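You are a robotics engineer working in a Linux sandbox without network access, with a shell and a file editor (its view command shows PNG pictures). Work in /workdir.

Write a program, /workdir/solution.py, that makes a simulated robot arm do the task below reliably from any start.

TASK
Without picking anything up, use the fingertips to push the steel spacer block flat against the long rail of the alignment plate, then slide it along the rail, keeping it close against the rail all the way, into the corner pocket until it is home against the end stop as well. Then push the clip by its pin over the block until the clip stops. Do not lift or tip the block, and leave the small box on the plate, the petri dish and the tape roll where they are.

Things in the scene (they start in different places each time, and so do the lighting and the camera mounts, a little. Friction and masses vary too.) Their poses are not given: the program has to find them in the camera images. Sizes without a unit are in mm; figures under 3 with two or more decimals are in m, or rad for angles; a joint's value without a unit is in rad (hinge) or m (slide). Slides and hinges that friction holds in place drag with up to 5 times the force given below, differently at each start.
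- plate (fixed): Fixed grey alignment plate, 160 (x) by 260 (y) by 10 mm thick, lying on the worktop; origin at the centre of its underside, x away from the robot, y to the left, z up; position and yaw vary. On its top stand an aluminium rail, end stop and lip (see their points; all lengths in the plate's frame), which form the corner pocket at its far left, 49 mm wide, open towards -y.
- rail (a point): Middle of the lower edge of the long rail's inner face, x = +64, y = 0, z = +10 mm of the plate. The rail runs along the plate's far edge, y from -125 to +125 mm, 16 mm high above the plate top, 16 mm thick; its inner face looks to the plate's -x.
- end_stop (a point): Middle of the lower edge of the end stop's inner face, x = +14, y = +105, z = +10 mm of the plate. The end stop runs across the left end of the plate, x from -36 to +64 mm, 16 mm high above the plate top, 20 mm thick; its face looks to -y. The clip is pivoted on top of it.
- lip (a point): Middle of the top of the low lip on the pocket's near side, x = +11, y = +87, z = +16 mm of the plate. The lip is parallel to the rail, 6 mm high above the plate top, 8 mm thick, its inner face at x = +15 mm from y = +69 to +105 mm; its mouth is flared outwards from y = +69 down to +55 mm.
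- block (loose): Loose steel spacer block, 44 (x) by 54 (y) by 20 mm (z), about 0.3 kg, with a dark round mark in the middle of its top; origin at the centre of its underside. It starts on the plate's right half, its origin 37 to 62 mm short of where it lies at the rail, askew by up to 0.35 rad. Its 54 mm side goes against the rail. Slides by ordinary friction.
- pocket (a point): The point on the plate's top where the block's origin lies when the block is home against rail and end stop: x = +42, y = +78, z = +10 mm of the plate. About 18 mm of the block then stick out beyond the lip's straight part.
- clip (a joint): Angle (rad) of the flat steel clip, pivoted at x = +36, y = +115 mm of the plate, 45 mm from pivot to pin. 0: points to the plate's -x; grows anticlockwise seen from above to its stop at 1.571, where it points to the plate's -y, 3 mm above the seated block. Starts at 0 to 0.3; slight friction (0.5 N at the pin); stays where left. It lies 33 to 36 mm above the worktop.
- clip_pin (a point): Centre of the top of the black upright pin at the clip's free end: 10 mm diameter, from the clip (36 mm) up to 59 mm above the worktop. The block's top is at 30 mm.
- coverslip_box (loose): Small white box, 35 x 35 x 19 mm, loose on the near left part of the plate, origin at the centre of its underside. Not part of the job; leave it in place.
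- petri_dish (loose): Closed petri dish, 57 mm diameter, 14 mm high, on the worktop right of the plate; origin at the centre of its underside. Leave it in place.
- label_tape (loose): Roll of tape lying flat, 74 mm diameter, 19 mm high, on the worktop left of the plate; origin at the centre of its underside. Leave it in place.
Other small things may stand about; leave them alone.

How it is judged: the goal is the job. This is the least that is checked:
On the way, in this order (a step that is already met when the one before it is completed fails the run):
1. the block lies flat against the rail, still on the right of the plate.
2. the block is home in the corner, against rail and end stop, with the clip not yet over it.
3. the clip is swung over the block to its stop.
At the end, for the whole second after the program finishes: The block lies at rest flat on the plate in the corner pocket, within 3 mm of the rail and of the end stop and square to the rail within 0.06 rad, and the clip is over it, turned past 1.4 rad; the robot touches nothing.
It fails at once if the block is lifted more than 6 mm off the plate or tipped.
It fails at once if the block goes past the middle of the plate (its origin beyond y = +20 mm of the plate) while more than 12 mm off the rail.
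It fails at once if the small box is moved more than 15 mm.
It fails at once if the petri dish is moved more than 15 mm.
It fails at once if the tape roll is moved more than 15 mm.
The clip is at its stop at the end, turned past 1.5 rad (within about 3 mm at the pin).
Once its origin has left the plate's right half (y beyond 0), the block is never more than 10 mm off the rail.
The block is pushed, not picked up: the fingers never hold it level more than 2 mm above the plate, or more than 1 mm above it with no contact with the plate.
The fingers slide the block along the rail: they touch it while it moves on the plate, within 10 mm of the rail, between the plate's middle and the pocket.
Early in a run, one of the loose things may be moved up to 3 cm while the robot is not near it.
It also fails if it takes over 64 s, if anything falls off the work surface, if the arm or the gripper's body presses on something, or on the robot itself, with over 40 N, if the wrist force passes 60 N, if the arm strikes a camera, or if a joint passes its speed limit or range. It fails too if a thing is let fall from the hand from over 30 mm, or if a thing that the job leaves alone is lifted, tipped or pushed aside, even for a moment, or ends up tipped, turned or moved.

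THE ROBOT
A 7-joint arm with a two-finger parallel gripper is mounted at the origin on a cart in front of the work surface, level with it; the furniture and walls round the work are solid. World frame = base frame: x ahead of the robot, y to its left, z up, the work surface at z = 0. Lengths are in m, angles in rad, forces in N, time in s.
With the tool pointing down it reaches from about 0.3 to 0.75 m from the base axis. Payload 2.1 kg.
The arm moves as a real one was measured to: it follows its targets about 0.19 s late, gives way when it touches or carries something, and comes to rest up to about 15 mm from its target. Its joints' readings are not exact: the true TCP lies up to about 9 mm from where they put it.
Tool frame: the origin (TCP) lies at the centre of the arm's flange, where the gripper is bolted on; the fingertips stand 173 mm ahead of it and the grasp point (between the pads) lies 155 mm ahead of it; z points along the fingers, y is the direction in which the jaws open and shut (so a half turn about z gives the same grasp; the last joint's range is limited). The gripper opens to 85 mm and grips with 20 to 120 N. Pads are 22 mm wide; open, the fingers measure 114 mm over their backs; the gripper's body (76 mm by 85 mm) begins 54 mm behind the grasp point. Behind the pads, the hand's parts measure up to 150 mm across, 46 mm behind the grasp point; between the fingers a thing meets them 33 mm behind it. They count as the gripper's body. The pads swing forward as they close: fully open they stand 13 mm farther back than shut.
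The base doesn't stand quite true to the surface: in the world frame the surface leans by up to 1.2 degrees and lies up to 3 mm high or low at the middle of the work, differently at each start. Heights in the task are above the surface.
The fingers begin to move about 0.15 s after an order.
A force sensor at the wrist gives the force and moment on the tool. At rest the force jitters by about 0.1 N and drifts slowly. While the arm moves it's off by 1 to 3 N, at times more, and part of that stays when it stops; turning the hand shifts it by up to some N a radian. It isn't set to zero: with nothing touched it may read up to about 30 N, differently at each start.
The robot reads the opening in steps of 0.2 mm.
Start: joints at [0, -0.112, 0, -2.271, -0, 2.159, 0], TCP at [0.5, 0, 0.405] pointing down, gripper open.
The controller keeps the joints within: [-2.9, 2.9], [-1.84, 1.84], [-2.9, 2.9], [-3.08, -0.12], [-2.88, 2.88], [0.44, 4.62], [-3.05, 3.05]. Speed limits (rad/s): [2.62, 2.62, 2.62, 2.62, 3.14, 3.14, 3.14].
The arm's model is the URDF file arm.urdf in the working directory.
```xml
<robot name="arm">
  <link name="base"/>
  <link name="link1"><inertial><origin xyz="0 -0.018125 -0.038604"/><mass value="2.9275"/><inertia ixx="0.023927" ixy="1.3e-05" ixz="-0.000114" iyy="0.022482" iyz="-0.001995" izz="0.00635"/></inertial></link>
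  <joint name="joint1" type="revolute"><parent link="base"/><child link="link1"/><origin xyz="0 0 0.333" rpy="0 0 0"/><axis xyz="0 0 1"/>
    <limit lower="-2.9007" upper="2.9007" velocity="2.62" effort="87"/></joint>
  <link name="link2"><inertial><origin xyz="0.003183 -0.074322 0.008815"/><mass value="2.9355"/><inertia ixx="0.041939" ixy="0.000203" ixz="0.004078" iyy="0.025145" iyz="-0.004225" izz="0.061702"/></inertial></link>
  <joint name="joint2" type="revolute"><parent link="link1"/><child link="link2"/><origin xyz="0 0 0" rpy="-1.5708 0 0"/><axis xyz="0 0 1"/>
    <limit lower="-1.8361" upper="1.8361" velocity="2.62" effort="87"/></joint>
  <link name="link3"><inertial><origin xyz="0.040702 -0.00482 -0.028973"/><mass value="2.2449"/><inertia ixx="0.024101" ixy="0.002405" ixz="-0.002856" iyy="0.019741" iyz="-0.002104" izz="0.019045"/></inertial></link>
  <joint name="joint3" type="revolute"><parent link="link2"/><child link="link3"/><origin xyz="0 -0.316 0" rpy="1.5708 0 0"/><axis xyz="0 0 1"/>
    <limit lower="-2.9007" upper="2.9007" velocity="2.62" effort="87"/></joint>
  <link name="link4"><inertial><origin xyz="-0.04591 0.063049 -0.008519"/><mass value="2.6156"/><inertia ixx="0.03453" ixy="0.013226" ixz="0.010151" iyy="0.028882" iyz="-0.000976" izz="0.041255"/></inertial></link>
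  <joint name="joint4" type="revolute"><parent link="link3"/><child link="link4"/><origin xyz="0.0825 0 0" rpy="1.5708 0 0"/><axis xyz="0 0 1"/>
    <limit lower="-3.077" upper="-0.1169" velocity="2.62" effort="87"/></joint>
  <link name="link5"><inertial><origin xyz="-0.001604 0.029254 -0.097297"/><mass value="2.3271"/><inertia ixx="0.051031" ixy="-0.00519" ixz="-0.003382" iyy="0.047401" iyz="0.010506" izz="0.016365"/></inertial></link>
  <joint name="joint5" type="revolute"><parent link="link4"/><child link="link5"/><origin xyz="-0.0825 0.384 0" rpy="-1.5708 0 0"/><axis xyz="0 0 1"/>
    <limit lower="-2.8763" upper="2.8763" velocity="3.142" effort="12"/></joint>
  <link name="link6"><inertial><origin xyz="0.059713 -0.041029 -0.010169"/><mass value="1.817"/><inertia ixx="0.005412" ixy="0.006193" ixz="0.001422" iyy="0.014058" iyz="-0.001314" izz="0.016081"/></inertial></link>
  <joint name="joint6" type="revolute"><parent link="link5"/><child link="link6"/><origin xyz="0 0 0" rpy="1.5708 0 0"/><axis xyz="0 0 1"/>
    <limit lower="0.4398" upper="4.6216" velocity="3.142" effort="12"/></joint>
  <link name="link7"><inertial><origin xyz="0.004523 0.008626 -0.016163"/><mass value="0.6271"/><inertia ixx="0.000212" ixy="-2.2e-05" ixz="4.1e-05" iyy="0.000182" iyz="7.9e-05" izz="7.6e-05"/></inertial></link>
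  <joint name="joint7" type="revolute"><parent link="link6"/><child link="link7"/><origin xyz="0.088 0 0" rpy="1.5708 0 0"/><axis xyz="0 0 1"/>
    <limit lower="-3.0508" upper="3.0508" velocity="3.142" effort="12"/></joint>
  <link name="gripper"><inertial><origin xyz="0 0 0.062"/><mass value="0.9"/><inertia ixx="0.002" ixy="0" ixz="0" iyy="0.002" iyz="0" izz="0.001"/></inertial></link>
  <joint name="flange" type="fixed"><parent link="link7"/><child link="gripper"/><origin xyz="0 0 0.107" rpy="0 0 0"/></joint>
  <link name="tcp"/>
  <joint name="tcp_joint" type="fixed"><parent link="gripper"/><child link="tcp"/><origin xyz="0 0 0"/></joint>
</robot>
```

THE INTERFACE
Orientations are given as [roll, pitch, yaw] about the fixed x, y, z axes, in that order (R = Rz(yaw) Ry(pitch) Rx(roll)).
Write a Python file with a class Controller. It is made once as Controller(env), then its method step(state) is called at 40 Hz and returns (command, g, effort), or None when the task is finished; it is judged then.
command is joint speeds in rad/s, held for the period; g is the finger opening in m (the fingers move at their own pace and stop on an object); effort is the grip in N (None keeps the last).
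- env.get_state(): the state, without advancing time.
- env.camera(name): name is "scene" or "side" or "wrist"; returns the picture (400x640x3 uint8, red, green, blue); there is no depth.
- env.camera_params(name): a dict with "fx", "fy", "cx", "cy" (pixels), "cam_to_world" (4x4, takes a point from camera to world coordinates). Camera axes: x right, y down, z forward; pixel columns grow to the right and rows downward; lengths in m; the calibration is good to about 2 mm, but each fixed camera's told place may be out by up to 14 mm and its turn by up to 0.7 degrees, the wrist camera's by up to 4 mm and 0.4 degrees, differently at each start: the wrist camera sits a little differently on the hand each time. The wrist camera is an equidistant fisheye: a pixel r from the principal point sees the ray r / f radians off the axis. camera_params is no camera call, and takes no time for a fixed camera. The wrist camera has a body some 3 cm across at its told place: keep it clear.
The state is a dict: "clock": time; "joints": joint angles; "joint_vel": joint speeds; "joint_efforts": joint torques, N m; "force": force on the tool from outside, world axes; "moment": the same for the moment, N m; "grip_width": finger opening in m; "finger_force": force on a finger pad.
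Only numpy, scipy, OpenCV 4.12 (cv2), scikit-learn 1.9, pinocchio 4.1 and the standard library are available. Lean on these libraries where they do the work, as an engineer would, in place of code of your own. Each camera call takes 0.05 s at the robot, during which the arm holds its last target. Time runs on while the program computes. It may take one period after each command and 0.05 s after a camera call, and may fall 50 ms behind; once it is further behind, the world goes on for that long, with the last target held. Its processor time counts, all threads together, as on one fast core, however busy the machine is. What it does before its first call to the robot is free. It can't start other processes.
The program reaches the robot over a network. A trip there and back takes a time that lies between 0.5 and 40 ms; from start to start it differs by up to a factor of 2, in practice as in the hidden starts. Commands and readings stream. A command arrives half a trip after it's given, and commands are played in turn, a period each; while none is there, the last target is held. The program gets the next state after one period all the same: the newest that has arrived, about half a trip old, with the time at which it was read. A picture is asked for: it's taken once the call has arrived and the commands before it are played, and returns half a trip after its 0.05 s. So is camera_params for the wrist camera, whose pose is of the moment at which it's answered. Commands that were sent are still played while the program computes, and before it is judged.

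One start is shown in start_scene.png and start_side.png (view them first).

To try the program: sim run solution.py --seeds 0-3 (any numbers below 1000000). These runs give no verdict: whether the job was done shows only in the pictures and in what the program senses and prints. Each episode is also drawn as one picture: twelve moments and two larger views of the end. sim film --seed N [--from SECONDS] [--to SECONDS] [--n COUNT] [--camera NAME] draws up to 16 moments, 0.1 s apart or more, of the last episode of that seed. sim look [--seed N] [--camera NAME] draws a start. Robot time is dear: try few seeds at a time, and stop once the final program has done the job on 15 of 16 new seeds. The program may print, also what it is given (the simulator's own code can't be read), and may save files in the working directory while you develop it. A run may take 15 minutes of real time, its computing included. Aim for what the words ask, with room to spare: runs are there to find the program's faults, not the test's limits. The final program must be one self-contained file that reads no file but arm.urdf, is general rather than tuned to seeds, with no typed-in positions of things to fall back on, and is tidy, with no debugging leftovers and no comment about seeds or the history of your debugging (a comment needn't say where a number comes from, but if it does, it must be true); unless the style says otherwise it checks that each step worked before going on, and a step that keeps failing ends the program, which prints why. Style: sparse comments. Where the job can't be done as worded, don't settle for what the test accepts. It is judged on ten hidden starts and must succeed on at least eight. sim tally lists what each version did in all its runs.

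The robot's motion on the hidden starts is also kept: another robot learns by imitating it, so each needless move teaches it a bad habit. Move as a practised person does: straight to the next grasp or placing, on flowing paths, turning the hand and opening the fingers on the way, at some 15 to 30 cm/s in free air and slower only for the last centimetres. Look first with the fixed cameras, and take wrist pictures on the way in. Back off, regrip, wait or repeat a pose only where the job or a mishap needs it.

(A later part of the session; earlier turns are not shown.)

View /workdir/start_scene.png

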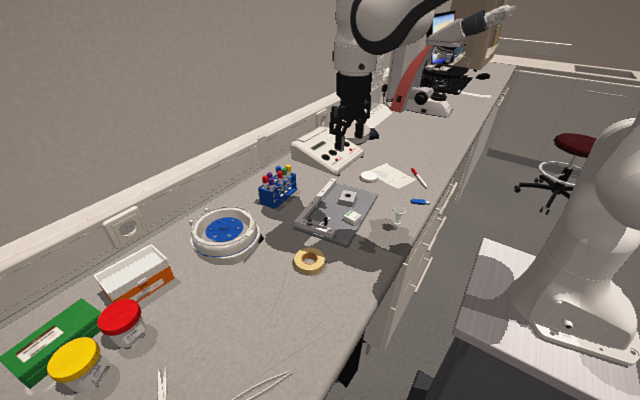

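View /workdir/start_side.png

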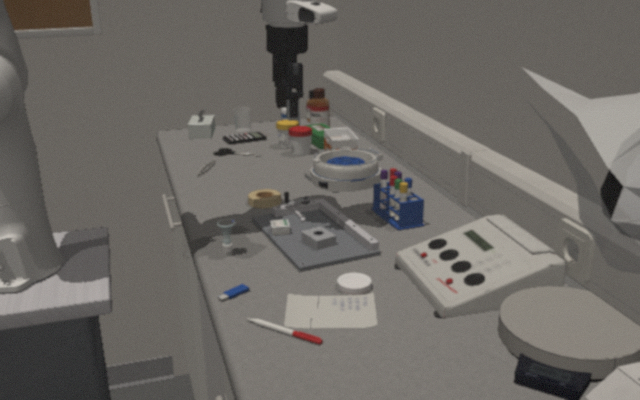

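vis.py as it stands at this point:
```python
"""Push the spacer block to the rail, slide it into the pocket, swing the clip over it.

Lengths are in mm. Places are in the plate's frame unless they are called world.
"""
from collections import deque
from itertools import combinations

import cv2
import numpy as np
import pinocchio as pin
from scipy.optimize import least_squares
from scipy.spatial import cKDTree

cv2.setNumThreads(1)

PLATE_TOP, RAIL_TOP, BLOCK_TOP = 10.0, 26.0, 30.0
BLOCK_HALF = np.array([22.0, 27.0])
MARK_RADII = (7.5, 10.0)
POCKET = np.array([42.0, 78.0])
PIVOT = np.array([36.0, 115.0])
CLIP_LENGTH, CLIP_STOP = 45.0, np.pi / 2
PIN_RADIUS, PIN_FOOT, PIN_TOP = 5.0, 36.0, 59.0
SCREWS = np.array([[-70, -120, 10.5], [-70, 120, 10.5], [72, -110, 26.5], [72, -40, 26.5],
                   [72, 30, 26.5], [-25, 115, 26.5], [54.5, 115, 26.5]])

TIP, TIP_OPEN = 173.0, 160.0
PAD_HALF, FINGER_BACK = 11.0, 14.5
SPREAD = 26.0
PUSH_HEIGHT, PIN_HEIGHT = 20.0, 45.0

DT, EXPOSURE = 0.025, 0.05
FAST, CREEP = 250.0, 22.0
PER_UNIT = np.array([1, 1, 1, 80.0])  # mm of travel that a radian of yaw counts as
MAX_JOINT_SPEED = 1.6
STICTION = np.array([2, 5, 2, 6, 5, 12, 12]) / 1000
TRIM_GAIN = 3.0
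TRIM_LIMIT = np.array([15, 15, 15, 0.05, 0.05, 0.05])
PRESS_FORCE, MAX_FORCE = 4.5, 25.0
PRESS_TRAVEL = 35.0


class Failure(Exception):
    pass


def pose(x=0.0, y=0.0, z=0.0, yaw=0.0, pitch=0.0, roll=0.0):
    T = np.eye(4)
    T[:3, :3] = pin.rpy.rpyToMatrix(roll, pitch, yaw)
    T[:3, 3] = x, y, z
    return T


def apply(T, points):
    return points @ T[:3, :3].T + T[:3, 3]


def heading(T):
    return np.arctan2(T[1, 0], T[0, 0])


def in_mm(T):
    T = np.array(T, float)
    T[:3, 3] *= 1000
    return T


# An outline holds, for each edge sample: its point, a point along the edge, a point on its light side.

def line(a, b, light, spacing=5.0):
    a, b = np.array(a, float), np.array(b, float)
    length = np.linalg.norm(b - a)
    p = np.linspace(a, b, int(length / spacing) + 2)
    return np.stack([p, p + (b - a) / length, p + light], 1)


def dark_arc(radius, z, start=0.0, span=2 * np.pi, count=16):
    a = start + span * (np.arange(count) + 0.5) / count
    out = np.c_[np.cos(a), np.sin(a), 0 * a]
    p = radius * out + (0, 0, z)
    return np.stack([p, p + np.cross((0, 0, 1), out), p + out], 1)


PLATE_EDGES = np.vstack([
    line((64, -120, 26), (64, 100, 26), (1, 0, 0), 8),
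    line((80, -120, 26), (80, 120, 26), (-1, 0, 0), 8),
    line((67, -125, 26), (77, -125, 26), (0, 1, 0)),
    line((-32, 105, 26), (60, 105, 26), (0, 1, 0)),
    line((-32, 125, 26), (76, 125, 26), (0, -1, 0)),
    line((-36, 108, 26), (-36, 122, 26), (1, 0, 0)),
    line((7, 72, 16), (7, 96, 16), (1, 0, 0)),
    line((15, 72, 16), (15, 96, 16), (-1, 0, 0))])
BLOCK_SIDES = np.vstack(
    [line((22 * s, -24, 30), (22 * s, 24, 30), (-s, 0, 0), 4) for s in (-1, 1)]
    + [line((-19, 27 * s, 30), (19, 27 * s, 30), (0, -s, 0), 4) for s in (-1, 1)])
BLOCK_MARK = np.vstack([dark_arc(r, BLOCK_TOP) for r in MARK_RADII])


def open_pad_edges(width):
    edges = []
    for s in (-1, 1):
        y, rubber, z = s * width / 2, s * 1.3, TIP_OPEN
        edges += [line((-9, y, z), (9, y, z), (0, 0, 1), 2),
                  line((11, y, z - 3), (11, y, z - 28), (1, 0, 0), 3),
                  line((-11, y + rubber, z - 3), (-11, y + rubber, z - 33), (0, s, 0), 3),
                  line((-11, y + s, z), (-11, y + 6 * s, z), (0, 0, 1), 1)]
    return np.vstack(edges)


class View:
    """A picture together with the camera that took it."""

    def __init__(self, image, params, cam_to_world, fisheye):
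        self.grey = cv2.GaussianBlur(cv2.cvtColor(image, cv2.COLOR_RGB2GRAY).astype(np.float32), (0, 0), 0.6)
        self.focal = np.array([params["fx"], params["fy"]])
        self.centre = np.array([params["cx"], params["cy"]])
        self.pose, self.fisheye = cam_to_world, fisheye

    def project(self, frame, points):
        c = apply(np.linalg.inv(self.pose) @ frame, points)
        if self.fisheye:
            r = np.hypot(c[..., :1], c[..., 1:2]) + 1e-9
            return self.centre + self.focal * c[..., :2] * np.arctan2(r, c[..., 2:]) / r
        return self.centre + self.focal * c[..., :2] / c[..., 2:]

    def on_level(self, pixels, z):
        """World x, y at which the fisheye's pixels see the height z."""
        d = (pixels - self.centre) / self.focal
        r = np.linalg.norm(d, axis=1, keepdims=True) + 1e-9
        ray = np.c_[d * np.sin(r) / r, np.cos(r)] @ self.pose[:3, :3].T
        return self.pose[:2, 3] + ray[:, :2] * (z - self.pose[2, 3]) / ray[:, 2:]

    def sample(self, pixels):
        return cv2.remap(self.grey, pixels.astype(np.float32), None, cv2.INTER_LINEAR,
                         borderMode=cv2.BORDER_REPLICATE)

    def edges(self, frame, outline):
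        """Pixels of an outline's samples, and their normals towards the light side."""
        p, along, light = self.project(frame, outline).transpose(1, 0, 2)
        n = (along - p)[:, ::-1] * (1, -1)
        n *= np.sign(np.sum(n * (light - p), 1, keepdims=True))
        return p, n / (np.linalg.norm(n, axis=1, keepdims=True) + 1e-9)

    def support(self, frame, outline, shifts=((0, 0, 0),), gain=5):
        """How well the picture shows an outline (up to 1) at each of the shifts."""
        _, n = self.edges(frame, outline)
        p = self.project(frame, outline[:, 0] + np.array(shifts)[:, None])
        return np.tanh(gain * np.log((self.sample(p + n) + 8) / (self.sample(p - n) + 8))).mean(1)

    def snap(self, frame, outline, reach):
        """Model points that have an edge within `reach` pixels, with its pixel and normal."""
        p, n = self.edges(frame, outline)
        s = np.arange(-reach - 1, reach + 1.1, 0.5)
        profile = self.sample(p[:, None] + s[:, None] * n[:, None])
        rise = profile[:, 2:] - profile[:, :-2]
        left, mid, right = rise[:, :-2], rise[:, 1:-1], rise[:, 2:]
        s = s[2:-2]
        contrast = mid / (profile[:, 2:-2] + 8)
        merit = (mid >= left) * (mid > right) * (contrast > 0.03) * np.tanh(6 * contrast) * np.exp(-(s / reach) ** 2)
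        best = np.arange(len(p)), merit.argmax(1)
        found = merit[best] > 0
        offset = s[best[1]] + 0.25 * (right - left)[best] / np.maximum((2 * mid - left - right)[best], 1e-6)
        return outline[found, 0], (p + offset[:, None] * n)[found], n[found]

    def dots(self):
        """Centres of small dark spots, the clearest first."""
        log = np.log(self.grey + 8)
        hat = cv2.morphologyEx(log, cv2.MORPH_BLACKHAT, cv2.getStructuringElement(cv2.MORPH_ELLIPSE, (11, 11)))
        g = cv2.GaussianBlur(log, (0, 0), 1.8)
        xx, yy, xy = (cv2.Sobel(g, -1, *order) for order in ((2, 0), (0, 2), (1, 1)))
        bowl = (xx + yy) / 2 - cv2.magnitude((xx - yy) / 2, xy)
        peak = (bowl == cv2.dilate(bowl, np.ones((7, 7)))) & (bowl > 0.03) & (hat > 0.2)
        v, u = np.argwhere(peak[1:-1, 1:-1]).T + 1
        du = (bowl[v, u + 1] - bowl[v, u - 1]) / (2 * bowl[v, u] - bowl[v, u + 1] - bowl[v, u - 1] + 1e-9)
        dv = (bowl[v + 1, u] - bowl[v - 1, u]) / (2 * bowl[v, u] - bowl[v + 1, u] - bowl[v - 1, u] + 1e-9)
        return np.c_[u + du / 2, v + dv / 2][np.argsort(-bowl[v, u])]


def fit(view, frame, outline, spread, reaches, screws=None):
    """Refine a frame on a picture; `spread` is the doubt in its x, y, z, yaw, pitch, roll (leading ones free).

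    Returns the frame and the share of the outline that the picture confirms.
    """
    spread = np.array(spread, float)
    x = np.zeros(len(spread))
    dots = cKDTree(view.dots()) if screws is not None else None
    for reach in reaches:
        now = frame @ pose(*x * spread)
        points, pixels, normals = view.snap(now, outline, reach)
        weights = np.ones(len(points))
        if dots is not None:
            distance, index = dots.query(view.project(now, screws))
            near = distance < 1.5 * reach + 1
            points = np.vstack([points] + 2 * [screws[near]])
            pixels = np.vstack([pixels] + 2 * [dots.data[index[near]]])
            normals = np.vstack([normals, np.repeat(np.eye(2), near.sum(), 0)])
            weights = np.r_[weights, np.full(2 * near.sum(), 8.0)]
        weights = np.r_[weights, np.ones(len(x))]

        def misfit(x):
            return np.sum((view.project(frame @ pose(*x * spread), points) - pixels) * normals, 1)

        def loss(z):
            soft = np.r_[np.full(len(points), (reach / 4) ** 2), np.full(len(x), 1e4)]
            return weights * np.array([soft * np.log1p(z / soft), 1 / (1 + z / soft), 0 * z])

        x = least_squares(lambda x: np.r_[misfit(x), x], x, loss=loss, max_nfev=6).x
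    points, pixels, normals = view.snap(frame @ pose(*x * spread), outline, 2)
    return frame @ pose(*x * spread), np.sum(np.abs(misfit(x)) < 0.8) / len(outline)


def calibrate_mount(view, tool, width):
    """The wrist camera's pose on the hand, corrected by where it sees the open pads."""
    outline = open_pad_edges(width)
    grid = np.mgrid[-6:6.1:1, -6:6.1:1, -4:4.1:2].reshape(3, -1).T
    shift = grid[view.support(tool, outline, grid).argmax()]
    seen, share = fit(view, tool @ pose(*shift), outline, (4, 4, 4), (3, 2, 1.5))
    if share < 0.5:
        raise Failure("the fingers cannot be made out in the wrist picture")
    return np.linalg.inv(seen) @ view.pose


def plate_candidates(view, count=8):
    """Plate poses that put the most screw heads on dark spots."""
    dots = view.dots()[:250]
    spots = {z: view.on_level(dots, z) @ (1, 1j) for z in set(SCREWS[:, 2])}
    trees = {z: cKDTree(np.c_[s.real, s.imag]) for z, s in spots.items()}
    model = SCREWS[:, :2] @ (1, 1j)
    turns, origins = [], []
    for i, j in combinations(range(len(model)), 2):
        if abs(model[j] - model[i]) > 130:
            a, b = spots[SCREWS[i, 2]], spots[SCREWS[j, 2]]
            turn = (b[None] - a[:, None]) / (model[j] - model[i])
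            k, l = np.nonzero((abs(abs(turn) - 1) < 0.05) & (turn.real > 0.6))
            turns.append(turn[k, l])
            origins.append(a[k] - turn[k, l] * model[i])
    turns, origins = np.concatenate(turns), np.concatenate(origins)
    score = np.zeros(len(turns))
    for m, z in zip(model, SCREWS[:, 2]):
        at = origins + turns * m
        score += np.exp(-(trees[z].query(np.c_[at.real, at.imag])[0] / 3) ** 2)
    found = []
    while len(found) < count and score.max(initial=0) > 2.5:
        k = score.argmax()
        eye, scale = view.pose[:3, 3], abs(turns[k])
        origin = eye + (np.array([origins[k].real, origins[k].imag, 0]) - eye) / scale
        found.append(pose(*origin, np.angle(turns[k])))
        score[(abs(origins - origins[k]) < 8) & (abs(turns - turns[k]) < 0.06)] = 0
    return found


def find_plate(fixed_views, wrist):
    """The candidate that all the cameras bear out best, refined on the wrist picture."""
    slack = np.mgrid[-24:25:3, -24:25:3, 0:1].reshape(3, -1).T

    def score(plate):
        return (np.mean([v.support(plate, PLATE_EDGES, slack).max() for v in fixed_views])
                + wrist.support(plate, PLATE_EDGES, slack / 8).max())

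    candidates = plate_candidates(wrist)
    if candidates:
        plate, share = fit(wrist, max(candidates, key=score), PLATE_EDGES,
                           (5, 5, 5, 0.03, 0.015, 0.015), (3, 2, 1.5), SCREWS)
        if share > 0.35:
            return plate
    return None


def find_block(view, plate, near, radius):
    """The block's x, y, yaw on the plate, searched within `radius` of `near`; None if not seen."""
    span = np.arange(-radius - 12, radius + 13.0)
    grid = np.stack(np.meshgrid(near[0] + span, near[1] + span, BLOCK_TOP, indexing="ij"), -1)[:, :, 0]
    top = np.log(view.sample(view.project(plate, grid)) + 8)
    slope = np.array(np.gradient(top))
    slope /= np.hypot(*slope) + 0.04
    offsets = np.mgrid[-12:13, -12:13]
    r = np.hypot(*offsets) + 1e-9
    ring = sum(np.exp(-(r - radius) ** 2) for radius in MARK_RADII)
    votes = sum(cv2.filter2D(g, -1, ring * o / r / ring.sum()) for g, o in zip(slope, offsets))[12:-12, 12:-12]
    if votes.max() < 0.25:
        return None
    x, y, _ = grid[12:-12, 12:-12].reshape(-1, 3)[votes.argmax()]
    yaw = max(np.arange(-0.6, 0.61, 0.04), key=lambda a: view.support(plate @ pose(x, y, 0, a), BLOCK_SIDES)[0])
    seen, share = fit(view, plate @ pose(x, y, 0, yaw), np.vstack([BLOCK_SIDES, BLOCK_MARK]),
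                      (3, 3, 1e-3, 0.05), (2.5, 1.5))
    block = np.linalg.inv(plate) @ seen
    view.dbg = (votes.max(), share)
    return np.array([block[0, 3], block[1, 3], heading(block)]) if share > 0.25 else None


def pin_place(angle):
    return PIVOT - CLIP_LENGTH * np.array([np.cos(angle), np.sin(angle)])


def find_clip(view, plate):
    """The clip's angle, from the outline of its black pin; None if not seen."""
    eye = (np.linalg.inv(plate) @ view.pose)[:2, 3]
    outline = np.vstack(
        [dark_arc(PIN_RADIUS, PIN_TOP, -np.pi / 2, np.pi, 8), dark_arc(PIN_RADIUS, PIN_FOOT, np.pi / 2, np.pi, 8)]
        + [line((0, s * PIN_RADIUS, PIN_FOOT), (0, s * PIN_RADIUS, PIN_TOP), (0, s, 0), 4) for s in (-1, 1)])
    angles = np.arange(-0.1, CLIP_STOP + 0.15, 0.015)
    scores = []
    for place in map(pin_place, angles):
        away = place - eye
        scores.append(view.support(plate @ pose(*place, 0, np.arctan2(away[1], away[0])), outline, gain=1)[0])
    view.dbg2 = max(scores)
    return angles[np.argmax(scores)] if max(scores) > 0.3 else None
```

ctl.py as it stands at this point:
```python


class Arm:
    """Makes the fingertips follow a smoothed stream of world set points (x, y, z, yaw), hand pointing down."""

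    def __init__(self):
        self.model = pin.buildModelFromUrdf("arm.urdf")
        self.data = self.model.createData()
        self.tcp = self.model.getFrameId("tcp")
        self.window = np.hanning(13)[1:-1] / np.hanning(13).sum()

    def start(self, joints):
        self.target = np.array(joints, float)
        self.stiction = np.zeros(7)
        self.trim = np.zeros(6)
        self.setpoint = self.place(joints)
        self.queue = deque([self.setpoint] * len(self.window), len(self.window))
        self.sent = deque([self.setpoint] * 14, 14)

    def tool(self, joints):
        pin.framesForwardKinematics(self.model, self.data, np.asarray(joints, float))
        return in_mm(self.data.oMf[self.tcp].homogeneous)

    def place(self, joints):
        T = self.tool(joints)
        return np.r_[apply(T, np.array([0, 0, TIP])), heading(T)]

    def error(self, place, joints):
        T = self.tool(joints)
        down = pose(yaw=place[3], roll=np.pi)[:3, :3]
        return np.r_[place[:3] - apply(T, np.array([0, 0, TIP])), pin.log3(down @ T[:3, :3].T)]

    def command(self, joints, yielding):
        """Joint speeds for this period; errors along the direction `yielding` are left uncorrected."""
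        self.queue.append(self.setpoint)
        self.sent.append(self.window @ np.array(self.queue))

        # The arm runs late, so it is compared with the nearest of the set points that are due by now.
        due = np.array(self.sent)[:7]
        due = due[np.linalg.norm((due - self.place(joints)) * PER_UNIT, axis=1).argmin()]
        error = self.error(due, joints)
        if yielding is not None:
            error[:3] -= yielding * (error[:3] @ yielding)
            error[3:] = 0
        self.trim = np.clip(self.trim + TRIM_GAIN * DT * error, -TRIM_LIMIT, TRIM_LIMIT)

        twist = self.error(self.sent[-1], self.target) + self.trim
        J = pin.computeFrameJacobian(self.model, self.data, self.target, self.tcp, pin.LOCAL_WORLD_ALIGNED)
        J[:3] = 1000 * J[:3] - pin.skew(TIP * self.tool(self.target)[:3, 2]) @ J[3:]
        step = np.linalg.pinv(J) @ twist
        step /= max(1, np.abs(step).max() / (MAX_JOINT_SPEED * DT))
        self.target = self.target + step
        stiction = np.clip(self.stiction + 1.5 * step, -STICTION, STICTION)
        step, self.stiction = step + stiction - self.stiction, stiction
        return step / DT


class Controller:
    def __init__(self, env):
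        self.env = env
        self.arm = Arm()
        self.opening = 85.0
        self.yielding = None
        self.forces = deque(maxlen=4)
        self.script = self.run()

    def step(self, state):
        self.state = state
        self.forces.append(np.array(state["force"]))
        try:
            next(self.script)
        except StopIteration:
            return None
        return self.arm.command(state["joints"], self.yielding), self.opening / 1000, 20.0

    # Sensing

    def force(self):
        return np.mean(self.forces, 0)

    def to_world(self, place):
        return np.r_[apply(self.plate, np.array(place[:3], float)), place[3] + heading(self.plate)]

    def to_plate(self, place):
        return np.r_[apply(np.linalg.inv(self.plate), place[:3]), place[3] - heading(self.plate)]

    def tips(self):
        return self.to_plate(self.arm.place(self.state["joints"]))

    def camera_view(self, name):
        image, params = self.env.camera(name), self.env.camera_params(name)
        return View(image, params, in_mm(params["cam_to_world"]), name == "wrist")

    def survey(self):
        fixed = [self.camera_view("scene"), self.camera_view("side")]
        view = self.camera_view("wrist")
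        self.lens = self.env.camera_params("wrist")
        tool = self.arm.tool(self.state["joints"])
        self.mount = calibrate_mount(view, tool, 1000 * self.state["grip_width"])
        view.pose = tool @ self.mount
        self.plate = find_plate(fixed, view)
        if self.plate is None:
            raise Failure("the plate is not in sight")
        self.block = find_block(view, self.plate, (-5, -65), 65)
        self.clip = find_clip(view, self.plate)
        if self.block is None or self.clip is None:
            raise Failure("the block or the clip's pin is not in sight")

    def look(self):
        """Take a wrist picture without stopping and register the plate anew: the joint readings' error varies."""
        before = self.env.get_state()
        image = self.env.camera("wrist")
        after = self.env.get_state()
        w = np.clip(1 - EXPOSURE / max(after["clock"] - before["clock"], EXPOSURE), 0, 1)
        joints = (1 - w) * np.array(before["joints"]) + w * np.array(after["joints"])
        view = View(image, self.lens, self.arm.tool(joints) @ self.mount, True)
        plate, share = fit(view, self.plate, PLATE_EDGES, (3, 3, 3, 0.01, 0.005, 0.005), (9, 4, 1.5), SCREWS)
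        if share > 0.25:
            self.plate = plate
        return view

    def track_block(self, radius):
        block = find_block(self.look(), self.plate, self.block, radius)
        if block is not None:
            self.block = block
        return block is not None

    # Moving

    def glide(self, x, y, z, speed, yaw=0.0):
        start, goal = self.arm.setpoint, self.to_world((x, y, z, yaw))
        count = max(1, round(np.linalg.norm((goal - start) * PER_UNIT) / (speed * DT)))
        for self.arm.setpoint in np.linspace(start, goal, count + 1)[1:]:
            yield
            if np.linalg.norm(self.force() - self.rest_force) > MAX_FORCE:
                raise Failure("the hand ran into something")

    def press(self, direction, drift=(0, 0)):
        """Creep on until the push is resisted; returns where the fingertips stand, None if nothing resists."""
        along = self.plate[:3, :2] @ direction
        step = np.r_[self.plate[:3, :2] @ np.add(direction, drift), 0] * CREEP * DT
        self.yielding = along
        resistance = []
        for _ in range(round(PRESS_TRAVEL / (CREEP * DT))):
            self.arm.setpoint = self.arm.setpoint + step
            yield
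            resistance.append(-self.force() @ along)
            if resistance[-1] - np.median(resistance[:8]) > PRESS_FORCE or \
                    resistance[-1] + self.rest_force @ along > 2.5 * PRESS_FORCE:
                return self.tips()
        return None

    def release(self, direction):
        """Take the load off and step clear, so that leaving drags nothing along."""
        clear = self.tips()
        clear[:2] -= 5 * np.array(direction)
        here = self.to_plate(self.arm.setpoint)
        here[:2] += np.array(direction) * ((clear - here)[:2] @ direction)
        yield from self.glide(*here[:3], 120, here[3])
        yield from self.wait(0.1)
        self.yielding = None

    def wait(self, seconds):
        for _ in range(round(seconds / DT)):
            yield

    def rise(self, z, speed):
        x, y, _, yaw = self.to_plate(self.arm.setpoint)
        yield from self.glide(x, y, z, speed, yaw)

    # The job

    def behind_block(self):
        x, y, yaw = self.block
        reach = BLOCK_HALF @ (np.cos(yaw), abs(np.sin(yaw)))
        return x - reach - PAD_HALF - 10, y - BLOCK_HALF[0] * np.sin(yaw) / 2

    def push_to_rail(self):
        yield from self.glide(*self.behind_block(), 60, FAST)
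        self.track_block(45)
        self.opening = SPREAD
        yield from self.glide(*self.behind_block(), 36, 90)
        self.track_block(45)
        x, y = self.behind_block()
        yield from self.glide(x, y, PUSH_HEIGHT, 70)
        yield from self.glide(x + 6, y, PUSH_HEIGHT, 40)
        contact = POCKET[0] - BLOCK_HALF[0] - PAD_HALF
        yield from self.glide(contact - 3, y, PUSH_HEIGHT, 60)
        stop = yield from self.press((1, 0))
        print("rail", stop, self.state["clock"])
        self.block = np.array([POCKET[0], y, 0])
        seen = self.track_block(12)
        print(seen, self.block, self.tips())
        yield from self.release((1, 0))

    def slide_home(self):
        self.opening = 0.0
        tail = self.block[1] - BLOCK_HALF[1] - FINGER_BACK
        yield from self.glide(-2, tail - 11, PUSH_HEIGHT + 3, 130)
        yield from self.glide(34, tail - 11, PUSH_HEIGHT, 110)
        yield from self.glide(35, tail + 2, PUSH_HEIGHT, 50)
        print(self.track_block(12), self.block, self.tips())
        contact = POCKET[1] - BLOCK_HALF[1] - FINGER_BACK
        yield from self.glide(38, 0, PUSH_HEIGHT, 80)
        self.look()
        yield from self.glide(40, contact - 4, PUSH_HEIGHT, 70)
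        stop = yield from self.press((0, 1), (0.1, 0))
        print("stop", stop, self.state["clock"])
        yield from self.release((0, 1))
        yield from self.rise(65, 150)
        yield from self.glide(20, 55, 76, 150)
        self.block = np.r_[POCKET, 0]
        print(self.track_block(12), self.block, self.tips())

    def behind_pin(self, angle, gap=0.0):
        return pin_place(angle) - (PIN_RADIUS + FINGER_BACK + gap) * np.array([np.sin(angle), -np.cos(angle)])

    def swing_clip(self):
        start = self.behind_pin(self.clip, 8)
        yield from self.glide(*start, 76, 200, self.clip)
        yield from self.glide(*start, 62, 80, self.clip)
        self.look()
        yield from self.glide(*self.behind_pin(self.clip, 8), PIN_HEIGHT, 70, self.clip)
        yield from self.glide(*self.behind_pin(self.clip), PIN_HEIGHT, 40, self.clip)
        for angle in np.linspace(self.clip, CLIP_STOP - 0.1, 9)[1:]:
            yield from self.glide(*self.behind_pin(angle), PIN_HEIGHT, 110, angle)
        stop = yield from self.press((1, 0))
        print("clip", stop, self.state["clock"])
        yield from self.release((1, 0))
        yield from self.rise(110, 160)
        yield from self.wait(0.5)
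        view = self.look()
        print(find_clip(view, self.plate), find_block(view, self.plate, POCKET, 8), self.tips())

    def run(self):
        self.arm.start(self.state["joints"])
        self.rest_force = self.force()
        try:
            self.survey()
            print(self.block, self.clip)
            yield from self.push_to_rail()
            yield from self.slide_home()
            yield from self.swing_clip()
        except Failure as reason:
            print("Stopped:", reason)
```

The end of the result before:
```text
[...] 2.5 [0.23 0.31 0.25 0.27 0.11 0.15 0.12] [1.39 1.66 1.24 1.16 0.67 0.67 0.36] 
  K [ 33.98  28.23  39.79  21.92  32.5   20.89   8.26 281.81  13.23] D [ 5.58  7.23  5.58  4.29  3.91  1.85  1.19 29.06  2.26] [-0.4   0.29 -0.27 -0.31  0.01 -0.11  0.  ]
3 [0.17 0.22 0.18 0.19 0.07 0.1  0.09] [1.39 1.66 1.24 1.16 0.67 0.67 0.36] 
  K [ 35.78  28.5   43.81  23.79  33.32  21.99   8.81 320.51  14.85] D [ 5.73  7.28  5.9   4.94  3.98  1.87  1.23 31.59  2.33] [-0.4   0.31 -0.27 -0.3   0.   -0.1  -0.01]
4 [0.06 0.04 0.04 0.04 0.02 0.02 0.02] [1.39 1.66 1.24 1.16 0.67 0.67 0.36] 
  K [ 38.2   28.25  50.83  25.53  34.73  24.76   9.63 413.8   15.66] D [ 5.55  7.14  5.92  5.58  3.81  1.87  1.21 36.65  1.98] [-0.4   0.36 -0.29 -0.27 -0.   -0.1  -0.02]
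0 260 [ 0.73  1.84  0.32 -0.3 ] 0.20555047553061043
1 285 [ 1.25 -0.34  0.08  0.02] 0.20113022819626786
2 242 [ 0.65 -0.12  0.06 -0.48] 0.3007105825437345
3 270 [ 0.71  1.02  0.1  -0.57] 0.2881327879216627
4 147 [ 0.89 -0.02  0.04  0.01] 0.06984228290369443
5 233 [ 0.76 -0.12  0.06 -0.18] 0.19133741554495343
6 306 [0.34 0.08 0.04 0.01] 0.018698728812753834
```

```bash
cd /workdir; cat > off.py <<'E'
import pickle,numpy as np,pinocchio as pin
from vis import *
np.set_printoptions(precision=2,suppress=True,linewidth=170)
m=pin.buildModelFromUrdf('arm.urdf');d=m.createData();f=m.getFrameId('tcp')
def fk(q): pin.framesForwardKinematics(m,d,q); return in_mm(d.oMf[f].homogeneous)
D=[]
for s in range(6):
    L,P=pickle.load(open(f'data/s{s}.pkl','rb'))
    V=[View(p['im'],p['p'],in_mm(p['p']['cam_to_world']),p['n']=='wrist') for p in P]
    tool=fk(P[0]['st'][2]['joints']);mount=calibrate_mount(V[0],tool,85.4);V[0].pose=tool@mount
    pl=find_plate(V[1:3],V[0]);ob=[]
    for k in(0,5,6):
        q=P[k]['st'][0]['joints'];V[k].pose=fk(q)@mount
        p2,sh=fit(V[k],pl,PLATE_EDGES,(9,9,9,.03,.03,.03),(9,4,1.5,1.5),SCREWS);ob.append((q,np.linalg.inv(fk(q))@p2))
    D.append(ob)
L,P,first,mount=pickle.load(open(f'data/run0.pkl','rb'))
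t=np.array([l['st']['clock'] for l in L]);Q=np.array([l['st']['joints'] for l in L])
for p in P[3:11]:
    v=View.__new__(View);v.__dict__=p['v'];T=v.pose@np.linalg.inv(mount);q=Q[np.argmin(abs(t-p['t']))].copy()
    for i in range(4):
        C=fk(q);J=pin.computeFrameJacobian(m,d,q,f,pin.LOCAL_WORLD_ALIGNED);q+=np.linalg.pinv(J)@np.r_[(T-C)[:3,3]/1000,pin.log3(T[:3,:3]@C[:3,:3].T)]
    p2,sh=fit(v,p['plate'],PLATE_EDGES,(9,9,9,.03,.03,.03),(3,1.5,1.5),SCREWS);D[0].append((q,np.linalg.inv(T)@p2))
def res(x):
    r=[]
    for ob in D:
        T=[fk(q+x[:7])@pose(*x[7:13])@o for q,o in ob];a=np.array([np.r_[t[:3,3],pin.rpy.matrixToRpy(t[:3,:3])*200] for t in T]);r.append(a-a.mean(0))
    return np.vstack(r)
print(res(np.zeros(13))[:14])
for w in(1e4,.3):
    x=least_squares(lambda x:np.r_[res(x).ravel(),x[:7]*20,x[7:10]*w,x[10:]*w*200],np.zeros(13)).x
    print(np.degrees(x[:7]),x[7:10],np.degrees(x[10:]));print(res(x)[:14],res(x).std(0))
E
python3 off.py
```

```text
[[ 1.84 -3.24  1.62 -1.08  0.81 -1.16]
 [-2.21  1.03 -0.28  0.59  1.08  0.13]
 [ 2.28  1.85  1.64  0.44 -0.2  -0.07]
 [-0.64 -1.78 -1.77  0.01  0.13  0.53]
 [-2.84  0.14 -1.49 -0.83  0.77 -0.  ]
 [-2.57 -0.38 -1.25  0.13  0.26  0.63]
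 [-4.29 -2.42 -2.1  -0.86  0.61  0.42]
 [-1.32 -0.33 -0.66 -0.18  0.26  0.49]
 [ 1.79 -0.05  0.73 -0.33 -0.75 -0.06]
 [ 4.85  2.54  2.27  0.33 -1.24 -0.42]
 [ 3.11  2.62  1.29  1.79 -1.73 -0.49]
 [ 1.46 -2.76  0.16 -0.85 -0.13 -0.63]
 [-2.92  1.06 -0.71  0.45  0.21  0.53]
 [ 1.46  1.7   0.55  0.4  -0.08  0.1 ]]
[-0.   -0.6   0.58 -0.46  1.16 -0.56  0.99] [-0. -0. -0.] [ 0. -0.  0.]
[[-0.37 -0.56  0.25 -0.82  0.83 -0.12]
 [-0.45 -0.28 -0.38  0.39  0.85  0.09]
 [ 0.02 -0.16  0.34  0.07  0.19 -0.06]
 [ 0.13 -0.99 -1.85  0.12 -0.13  0.8 ]
 [-0.28 -0.13 -0.81 -0.82  0.4  -0.15]
 [ 0.26  0.26  0.21  0.37 -0.06  0.26]
 [ 0.37 -0.23  0.43 -0.28 -0.12  0.13]
 [-0.02  0.72  0.4   0.17  0.13  0.15]
 [ 0.24  0.28  0.62 -0.18 -0.51 -0.31]
 [ 0.45  0.27  0.73 -0.09 -0.49 -0.47]
 [-0.35  0.82  0.06  1.07 -1.1  -0.33]
 [ 0.04  0.12 -0.23 -0.48 -0.17  0.08]
 [-0.19 -0.04  0.1   0.36 -0.08  0.15]
 [ 0.15 -0.08  0.13  0.12  0.25 -0.23]] [0.24 0.38 0.52 0.57 0.44 0.35]
[ 0.    0.18  0.38 -0.23  0.82 -0.53  1.3 ] [-0.98  1.03 -0.22] [ 0.14 -0.01  0.42]
[[-0.09 -0.29  0.59 -0.8   0.43 -0.42]
 [-0.23  0.07 -0.08  0.61  0.47  0.09]
 [ 0.11  0.21  0.26  0.13 -0.27 -0.07]
 [ 0.15 -0.82 -1.66  0.29 -0.27  0.71]
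 [-0.3  -0.   -0.71 -0.54  0.42 -0.1 ]
 [ 0.14  0.29  0.08  0.54  0.02  0.37]
 [ 0.24 -0.04  0.43 -0.04  0.02  0.25]
 [-0.2   0.64  0.17  0.17  0.19  0.27]
 [ 0.05  0.05  0.3  -0.36 -0.54 -0.25]
 [ 0.2   0.01  0.33 -0.25 -0.5  -0.47]
 [-0.07 -0.12  0.29  0.25  0.04 -0.39]
 [ 0.15  0.06 -0.09 -0.57 -0.15 -0.12]
 [-0.17 -0.02  0.23  0.49 -0.05  0.25]
 [ 0.02 -0.04 -0.14  0.08  0.2  -0.13]] [0.16 0.27 0.49 0.52 0.34 0.31]
```

```bash
cd /workdir; python3 - <<'E'
s=open('vis.py').read()
a=s.index('TIP, TIP_OPEN');b=s.index('class Failure')
s=s[:a]+'''TIP, TIP_OPEN = 173.0, 160.0
PAD_HALF, FINGER_BACK = 11.0, 13.5
SPREAD = 26.0
PUSH_HEIGHT, PIN_HEIGHT, CLEAR_HEIGHT = 20.0, 45.0, 72.0
SLIDE_YAW = -0.1

DT, EXPOSURE = 0.025, 0.05
FAST, CREEP = 250.0, 28.0
PER_UNIT = np.array([1, 1, 1, 80.0])  # mm of travel that a radian of yaw counts as
PRESS_FORCE, PRESS_LEAD, PRESS_TRAVEL = 4.0, 7.0, 45.0
BUMP_FORCE = np.array([28.0, 28.0, 12.0])
ATTEMPTS = 3

# The arm's response (SI units), fitted to logged motion and wrist pictures.
JOINT_OFFSET = np.radians([0, -0.2, 0.48, -0.35, 1.0, -0.55, 1.15])
JOINT_SPRING = np.diag([40, 30, 50, 25, 35, 25, 10])
JOINT_DAMPER = np.diag([6.5, 7, 6, 6, 3.8, 1.9, 1.2])
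TOOL_SPRING = np.diag([400, 400, 400, 15, 15, 15])
TOOL_DAMPER = np.diag([37, 37, 37, 2, 2, 2])
JOINT_FRICTION = np.array([0.75, 1.2, 0.65, 0.7, 0.85, 0.75, 0.34])
MAX_JOINT_SPEED = 2.0
TRIM_GAIN, SPRING_GAIN = 3.0, 0.4
TRIM_LIMIT = np.array([12, 12, 12, 0.04, 0.04, 0.04])


'''+s[b:]
s=s.replace('''class Failure(Exception):
    pass
''','''class Failure(Exception):
    """A step did not work."""
''')
s=s.replace("    view.dbg = (votes.max(), share)\n","").replace("    view.dbg2 = max(scores)\n","")
a=s.index('    seen, share = fit(view, plate @ pose(x, y, 0, yaw)');b=s.index('def pin_place')
s=s[:a]+'''    return fit_block(view, plate, (x, y, yaw), np.vstack([BLOCK_SIDES, BLOCK_MARK]))


def fit_block(view, plate, guess, outline):
    x, y, yaw = guess
    seen, share = fit(view, plate @ pose(x, y, 0, yaw), outline, (3, 3, 1e-3, 0.05), (3, 1.5))
    block = np.linalg.inv(plate) @ seen
    return np.array([block[0, 3], block[1, 3], heading(block)]) if share > 0.25 else None


'''+s[b:]
open('vis.py','w').write(s)
E
cat > ctl.py <<'E'


def behind_pin(angle, gap=0.0):
    return pin_place(angle) - (PIN_RADIUS + FINGER_BACK + gap) * np.array([np.sin(angle), -np.cos(angle)])


class Arm:
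    """Makes the fingertips follow a smoothed stream of world set points (x, y, z, yaw), hand pointing down."""

    def __init__(self):
        self.model = pin.buildModelFromUrdf("arm.urdf")
        self.data = self.model.createData()
        self.tcp = self.model.getFrameId("tcp")
        self.window = np.hanning(17)[1:-1] / np.hanning(17).sum()

    def start(self, joints):
        self.wanted = self.target = np.array(joints, float)
        self.speed = np.zeros(7)
        self.trim = np.zeros(6)
        self.correction = np.zeros(6)
        self.setpoint = self.place(joints)
        self.lean = self.error(self.setpoint, joints)
        self.queue = deque([self.setpoint] * len(self.window), len(self.window))
        self.sent = deque([self.setpoint] * 8, 8)

    def tool(self, joints, offset=JOINT_OFFSET):
        pin.framesForwardKinematics(self.model, self.data, joints + offset)
        return in_mm(self.data.oMf[self.tcp].homogeneous)

    def place(self, joints):
        T = self.tool(joints)
        return np.r_[apply(T, np.array([0, 0, TIP])), heading(T)]

    def error(self, place, joints):
        T = self.tool(joints)
        down = pose(yaw=place[3], roll=np.pi)[:3, :3]
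        return np.r_[place[:3] - apply(T, np.array([0, 0, TIP])), pin.log3(down @ T[:3, :3].T)]

    def due(self, joints):
        """The arm runs late: of the set points that are due about now, the nearest."""
        due = np.linspace(self.sent[1], self.sent[3], 9)[:-1], np.linspace(self.sent[3], self.sent[5], 9)
        due = np.vstack(due)
        return due[np.linalg.norm((due - self.place(joints)) * PER_UNIT, axis=1).argmin()]

    def command(self, joints, yielding):
        """Joint speeds for this period; errors along the direction `yielding` are left uncorrected."""
        self.queue.append(self.setpoint)
        self.sent.append(self.window @ np.array(self.queue))
        self.lean = 0.92 * self.lean

        error = self.error(self.due(joints), joints) - self.lean
        if yielding is not None:
            error[:3] -= yielding * (error[:3] @ yielding)
            error[3:] = 0
        self.trim = np.clip(self.trim + TRIM_GAIN * DT * error, -TRIM_LIMIT, TRIM_LIMIT)
        self.correction += 0.4 * (self.trim + SPRING_GAIN * error - self.correction)

        J = pin.computeFrameJacobian(self.model, self.data, self.wanted, self.tcp, pin.LOCAL_WORLD_ALIGNED)
        arm = pin.skew(TIP * self.tool(self.wanted)[:3, 2])
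        inverse = np.linalg.pinv(np.vstack([1000 * J[:3] - arm @ J[3:], J[3:]]))
        speed = inverse @ (self.error(self.sent[-1], self.wanted) - self.lean) / DT
        self.wanted = self.wanted + speed * DT

        # The target leads by as much as the arm's springs need to overcome inertia, damping and friction.
        torque = (pin.crba(self.model, self.data, self.wanted) @ (speed - self.speed) / DT
                  + (JOINT_DAMPER + J.T @ TOOL_DAMPER @ J) @ speed + JOINT_FRICTION * np.tanh(speed / 0.02))
        goal = self.wanted + np.linalg.solve(JOINT_SPRING + J.T @ TOOL_SPRING @ J, torque) + inverse @ self.correction
        step = 0.6 * (goal - self.target)
        step /= max(1, np.abs(step).max() / (MAX_JOINT_SPEED * DT))
        self.speed, self.target = speed, self.target + step
        return step / DT


class Controller:
    def __init__(self, env):
        self.env = env
        self.arm = Arm()
        self.opening = 85.0
        self.yielding = None
        self.forces = deque(maxlen=4)
        self.script = self.run()

    def step(self, state):
        self.state = state
        self.forces.append(np.array(state["force"]))
        try:
            next(self.script)
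        except StopIteration:
            return None
        return self.arm.command(state["joints"], self.yielding), self.opening / 1000, 20.0

    # Sensing

    def force(self):
        return np.mean(self.forces, 0)

    def to_world(self, place):
        return np.r_[apply(self.plate, np.array(place[:3], float)), place[3] + heading(self.plate)]

    def to_plate(self, place):
        return np.r_[apply(np.linalg.inv(self.plate), place[:3]), place[3] - heading(self.plate)]

    def tips(self):
        return self.to_plate(self.arm.place(self.state["joints"]))

    def camera_view(self, name):
        image, params = self.env.camera(name), self.env.camera_params(name)
        return View(image, params, in_mm(params["cam_to_world"]), name == "wrist")

    def survey(self):
        fixed = [self.camera_view("scene"), self.camera_view("side")]
        view = self.camera_view("wrist")
        self.lens = self.env.camera_params("wrist")
        joints = self.state["joints"]
        self.mount = calibrate_mount(view, self.arm.tool(joints, np.zeros(7)), 1000 * self.state["grip_width"])
        view.pose = self.arm.tool(joints) @ self.mount
        self.plate = find_plate(fixed, view)
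        if self.plate is None:
            raise Failure("the plate is not in sight")
        self.block = find_block(view, self.plate, (0, -65), 65)
        self.clip = find_clip(view, self.plate)
        if self.block is None or self.clip is None:
            raise Failure("the block or the clip's pin is not in sight")

    def look(self):
        """Take a wrist picture on the move and register the plate anew."""
        before = self.env.get_state()
        image = self.env.camera("wrist")
        after = self.env.get_state()
        w = 1 - EXPOSURE / max(after["clock"] - before["clock"], EXPOSURE)
        joints = (1 - w) * np.array(before["joints"]) + w * np.array(after["joints"])
        view = View(image, self.lens, self.arm.tool(joints) @ self.mount, True)
        plate, share = fit(view, self.plate, PLATE_EDGES, (3, 3, 3, 0.01, 0.005, 0.005), (8, 4, 1.5), SCREWS)
        if share > 0.25:
            self.plate = plate
        return view

    def track_block(self, radius):
        view = self.look()
        block = find_block(view, self.plate, self.block, radius)
        if block is not None:
            self.block = block
        return block is not None

    def rail_gap(self):
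        return POCKET[0] - self.block[0]

    def check_home(self):
        gaps, yaw = POCKET - self.block[:2], self.block[2]
        if gaps.max() > 2 or abs(yaw) > 0.045:
            raise Failure(f"the block is {gaps[0]:.1f} mm off the rail, {gaps[1]:.1f} mm off the end stop "
                          f"and {yaw:.2f} rad askew")

    # Moving

    def glide(self, x, y, z, speed, yaw=0.0, guarded=True):
        start, goal = self.arm.setpoint, self.to_world((x, y, z, yaw))
        count = max(1, round(np.linalg.norm((goal - start) * PER_UNIT) / (speed * DT)))
        for setpoint in np.linspace(start, goal, count + 1)[1:]:
            self.arm.setpoint = setpoint
            yield
            if guarded and np.any(np.abs(self.force() - self.rest_force) > BUMP_FORCE):
                raise Failure("the hand ran into something")

    def wait(self, seconds):
        for _ in range(round(seconds / DT)):
            yield

    def press(self, direction, drift=(0, 0)):
        """Creep on until the fingers are held back and the force rises."""
        along = self.yielding = self.plate[:3, :2] @ direction
        step = np.r_[self.plate[:3, :2] @ np.add(direction, drift), 0] * CREEP * DT
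        least = np.inf
        for _ in range(round(PRESS_TRAVEL / (CREEP * DT))):
            self.arm.setpoint = self.arm.setpoint + step
            yield
            resistance = -self.force() @ along
            least = min(least, resistance)
            lead = (self.arm.sent[3] - self.arm.place(self.state["joints"]))[:3] @ along
            if resistance - least > PRESS_FORCE and lead > PRESS_LEAD:
                return
        raise Failure("the push met no stop")

    def release(self):
        """Take the load off and step clear, so that leaving drags nothing along."""
        if self.yielding is not None:
            lead = (self.arm.setpoint - self.arm.place(self.state["joints"]))[:3] @ self.yielding
            x, y, z, yaw = self.to_plate(self.arm.setpoint - np.r_[(lead + 5) * self.yielding, 0])
            yield from self.glide(x, y, z, 200, yaw, guarded=False)
            yield from self.wait(0.2)
            self.yielding = None

    def rise(self, z, guarded=True):
        x, y, _, yaw = self.to_plate(self.arm.setpoint)
        yield from self.glide(x, y, z, 180, yaw, guarded)

    def back_off(self):
        """After a mishap: stop pushing, and wait above the plate with a clear view."""
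        if self.yielding is None:
            self.arm.setpoint = self.arm.place(self.state["joints"])
            yield from self.wait(0.4)
        yield from self.release()
        yield from self.rise(CLEAR_HEIGHT + 30, guarded=False)
        yield from self.wait(0.4)

    # The job

    def behind_block(self):
        x, y, yaw = self.block
        reach = BLOCK_HALF @ (np.cos(yaw), abs(np.sin(yaw)))
        return x - reach - PAD_HALF - 10, min(y - BLOCK_HALF[0] * np.sin(yaw) / 2, POCKET[1] - 6)

    def push_to_rail(self):
        yield from self.glide(*self.behind_block(), 60, FAST)
        self.track_block(45)
        self.opening = SPREAD if self.block[1] < 0 else 0.0
        yield from self.glide(*self.behind_block(), 38, 110)
        self.track_block(45)
        x, y = self.behind_block()
        yield from self.glide(x, y, PUSH_HEIGHT, 80)
        yield from self.glide(x + 5, y, PUSH_HEIGHT, 35)
        contact = POCKET[0] - BLOCK_HALF[0] - PAD_HALF
        yield from self.glide(contact - 3, y, PUSH_HEIGHT, 70)
        yield from self.press((1, 0))
        # The fingers may hide the block here; where they were stopped then tells where it is.
        self.block = np.array([POCKET[0] + self.tips()[0] - contact, y, 0])
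        self.track_block(12)
        print("rail", self.tips(), self.block, self.state["clock"])
        if abs(self.rail_gap()) > 2.5 or abs(self.block[2]) > 0.08:
            raise Failure(f"the block stopped {self.rail_gap():.1f} mm off the rail, {self.block[2]:.2f} rad askew")
        yield from self.release()

    def slide_home(self):
        """Push the block's tail on a line that closes in on the rail, which keeps both its ends against it."""
        self.opening = 0.0
        tail = self.block[1] - BLOCK_HALF[1] - FINGER_BACK
        contact = POCKET[1] - BLOCK_HALF[1] - FINGER_BACK

        def lane(y):
            return POCKET[0] + 2 - 0.07 * (contact - y), y, PUSH_HEIGHT

        yield from self.glide(-1, tail - 11, PUSH_HEIGHT + 3, 150, SLIDE_YAW / 2)
        yield from self.glide(lane(tail)[0], tail - 12, PUSH_HEIGHT + 1, 140, SLIDE_YAW)
        yield from self.glide(*lane(tail - 2), 55, SLIDE_YAW)
        if tail < -45:
            yield from self.glide(*lane(-20), 90, SLIDE_YAW)
            self.block = np.array([POCKET[0], self.tips()[1] + FINGER_BACK + BLOCK_HALF[1], 0])
            self.track_block(15)
            print("mid", self.tips(), self.block)
            if self.rail_gap() > 4:
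                raise Failure(f"the block strayed {self.rail_gap():.1f} mm from the rail")
        yield from self.glide(*lane(contact - 3), 80, SLIDE_YAW)
        yield from self.press((0, 1), (0.1, 0))
        print("stop", self.tips(), self.state["clock"])
        self.block = np.array([POCKET[0], self.tips()[1] + FINGER_BACK + BLOCK_HALF[1], 0])
        yield from self.release()

    def seat_block(self):
        yield from self.push_to_rail()
        yield from self.slide_home()
        yield from self.rise(48)
        yield from self.glide(*(0.5 * (self.tips()[:2] + behind_pin(self.clip, 8))), CLEAR_HEIGHT + 4, 200)
        seen = self.track_block(15)
        print("home", seen, self.tips(), self.block)
        if not seen:
            yield from self.wait(0.4)
            if not self.track_block(30):
                raise Failure("the block is not to be seen in the pocket")
        self.check_home()

    def swing_clip(self):
        """Push the pin round its arc with the back of a finger, turning the hand with it."""
        first, last = min(self.clip, CLIP_STOP - 0.1), CLIP_STOP - 0.07
        yield from self.glide(*behind_pin(first, 8), CLEAR_HEIGHT, 200, first)
        yield from self.glide(*behind_pin(first, 8), PIN_HEIGHT, 110, first)
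        yield from self.glide(*behind_pin(first), PIN_HEIGHT, 45, first)
        for angle in np.linspace(first, last, 9)[1:]:
            yield from self.glide(*behind_pin(angle), PIN_HEIGHT, 120, angle)
        yield from self.press((1, 0))
        print("clip", self.tips(), self.state["clock"])
        yield from self.release()
        yield from self.rise(CLEAR_HEIGHT + 10)
        yield from self.wait(0.4)
        self.find_pin()
        print("angle", self.clip, self.tips())
        if self.clip < CLIP_STOP - 0.05:
            raise Failure(f"the clip stands at {self.clip:.2f} rad, short of its stop")

    def find_pin(self):
        self.view = self.look()
        angle = find_clip(self.view, self.plate)
        if angle is None:
            raise Failure("the clip's pin is not in sight")
        self.clip = angle

    def find_block_again(self):
        self.track_block(50)

    def persist(self, step, look_again):
        for attempt in range(1, ATTEMPTS + 1):
            try:
                if attempt > 1:
                    look_again()
                return (yield from step())
            except Failure as reason:
                print(f"{step.__name__}, attempt {attempt}: {reason}")
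                yield from self.back_off()
        raise Failure(f"{step.__name__} failed {ATTEMPTS} times")

    def run(self):
        self.arm.start(self.state["joints"])
        self.rest_force = self.force()
        try:
            self.survey()
            print(self.block, self.clip)
            yield from self.persist(self.seat_block, self.find_block_again)
            yield from self.persist(self.swing_clip, self.find_pin)
            block = fit_block(self.view, self.plate, self.block, BLOCK_SIDES)
            print("final", block)
            if block is not None:
                self.block = block
            self.check_home()
            print("Done: the block is home and the clip is at its stop.")
        except Failure as reason:
            print("Stopped:", reason)
E
cat > loc.py <<'E'
import sys,numpy as np,pinocchio as pin
src=open('vis.py').read()+open('ctl.py').read()
def trial(show=False,delay=3,fs=1,**kw):
    G={};exec(src,G);G.update(kw)
    c=G['Controller'](None);m=c.arm.model;d=m.createData();f=c.arm.tcp
    q=np.array([0,-.112,0,-2.271,0,2.159,0]);v=q*0;qt=q.copy();c.plate=G['pose'](540,0,0,.2)
    def run():
        c.arm.start(q);c.rest_force=np.zeros(3)
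        for a in[(-40,-70,60,250),(-40,-70,38,110),(-40,-70,20,80),(-35,-70,20,35),(6,-70,20,70),(-1,-121,23,150),(34,-122,21,140),(34,-112,20,55),(44,37,20,85),(44,37,48,180),(15,85,76,200),(-11,137,72,200),(-11,137,45,110),(-11,129,45,45)]: yield from c.glide(*a)
        for a in np.linspace(.1,1.5,8): yield from c.glide(*G['behind_pin'](a),45,120,a)
        yield from c.wait(.8)
    c.script=run();buf=[q*0]*(delay-1);E=[];R=[];C=[]
    while 1:
        r=c.step(dict(joints=q.copy(),force=np.zeros(3)))
        if r is None:break
        R.append(c.to_plate(c.arm.sent[-1]));E.append(c.tips());C.append(r[0]);buf.append(r[0]);u=buf.pop(0)
        J=pin.computeFrameJacobian(m,d,q,f,pin.LOCAL_WORLD_ALIGNED);M=pin.crba(m,d,q)+np.diag([.3,.1,.1,.1,.04,.06,.04])
        K=G['JOINT_SPRING']+J.T@G['TOOL_SPRING']@J;D=G['JOINT_DAMPER']+J.T@G['TOOL_DAMPER']@J;F=fs*G['JOINT_FRICTION']
        for i in range(10):
            h=.0025;qt=qt+u*h;A=M+h*D+h*np.diag(F/np.maximum(abs(v),1e-3))
            v=np.linalg.solve(A,M@v+h*(K@(qt-q)+[.3,0,.45,.5,0,.15,0]));q=q+v*h
    R=np.array(R);E=np.array(E);Rf=np.array([np.interp(np.arange(0,len(R)-1,.05),np.arange(len(R)),R[:,j]) for j in range(3)]).T
    e=np.array([np.linalg.norm(Rf-p[:3],axis=1).min() for p in E])
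    if show:
        for a,b in zip(R[::6],E[::6]):print(a.round(1),b.round(1))
    return 'rms %.2f max %.2f cmd %.2f'%(np.sqrt((e**2).mean()),e.max(),np.abs(C).max())
for ki,kp in[(0,0),(2,0),(3,.4),(3,.8),(5,.8),(5,1.2)]: print(ki,kp,[trial(TRIM_GAIN=ki,SPRING_GAIN=kp,delay=dl,fs=fs) for dl,fs in((2,1),(4,1),(3,1.3),(3,.7))])
E
python3 loc.py
```

```text
0 0 ['rms 2.71 max 4.91 cmd 1.77', 'rms 2.70 max 4.91 cmd 1.77', 'rms 2.95 max 6.73 cmd 1.77', 'rms 3.02 max 5.52 cmd 1.77']
2 0 ['rms 1.74 max 4.53 cmd 1.77', 'rms 1.93 max 5.06 cmd 1.77', 'rms 2.16 max 5.85 cmd 1.77', 'rms 2.42 max 5.67 cmd 1.77']
3 0.4 ['rms 1.66 max 4.52 cmd 1.78', 'rms 2.07 max 5.30 cmd 1.76', 'rms 1.80 max 5.10 cmd 1.75', 'rms 2.43 max 5.99 cmd 1.78']
3 0.8 ['rms 1.59 max 4.64 cmd 1.78', 'rms 2.10 max 5.63 cmd 1.82', 'rms 1.82 max 5.51 cmd 1.78', 'rms 2.24 max 5.41 cmd 1.82']
5 0.8 ['rms 1.87 max 4.50 cmd 1.87', 'rms 3.25 max 6.51 cmd 1.81', 'rms 2.21 max 5.18 cmd 1.83', 'rms 2.78 max 5.73 cmd 1.88']
5 1.2 ['rms 1.85 max 3.89 cmd 1.85', 'rms 4.25 max 12.93 cmd 1.98', 'rms 2.47 max 5.88 cmd 1.87', 'rms 3.31 max 7.58 cmd 1.95']
```

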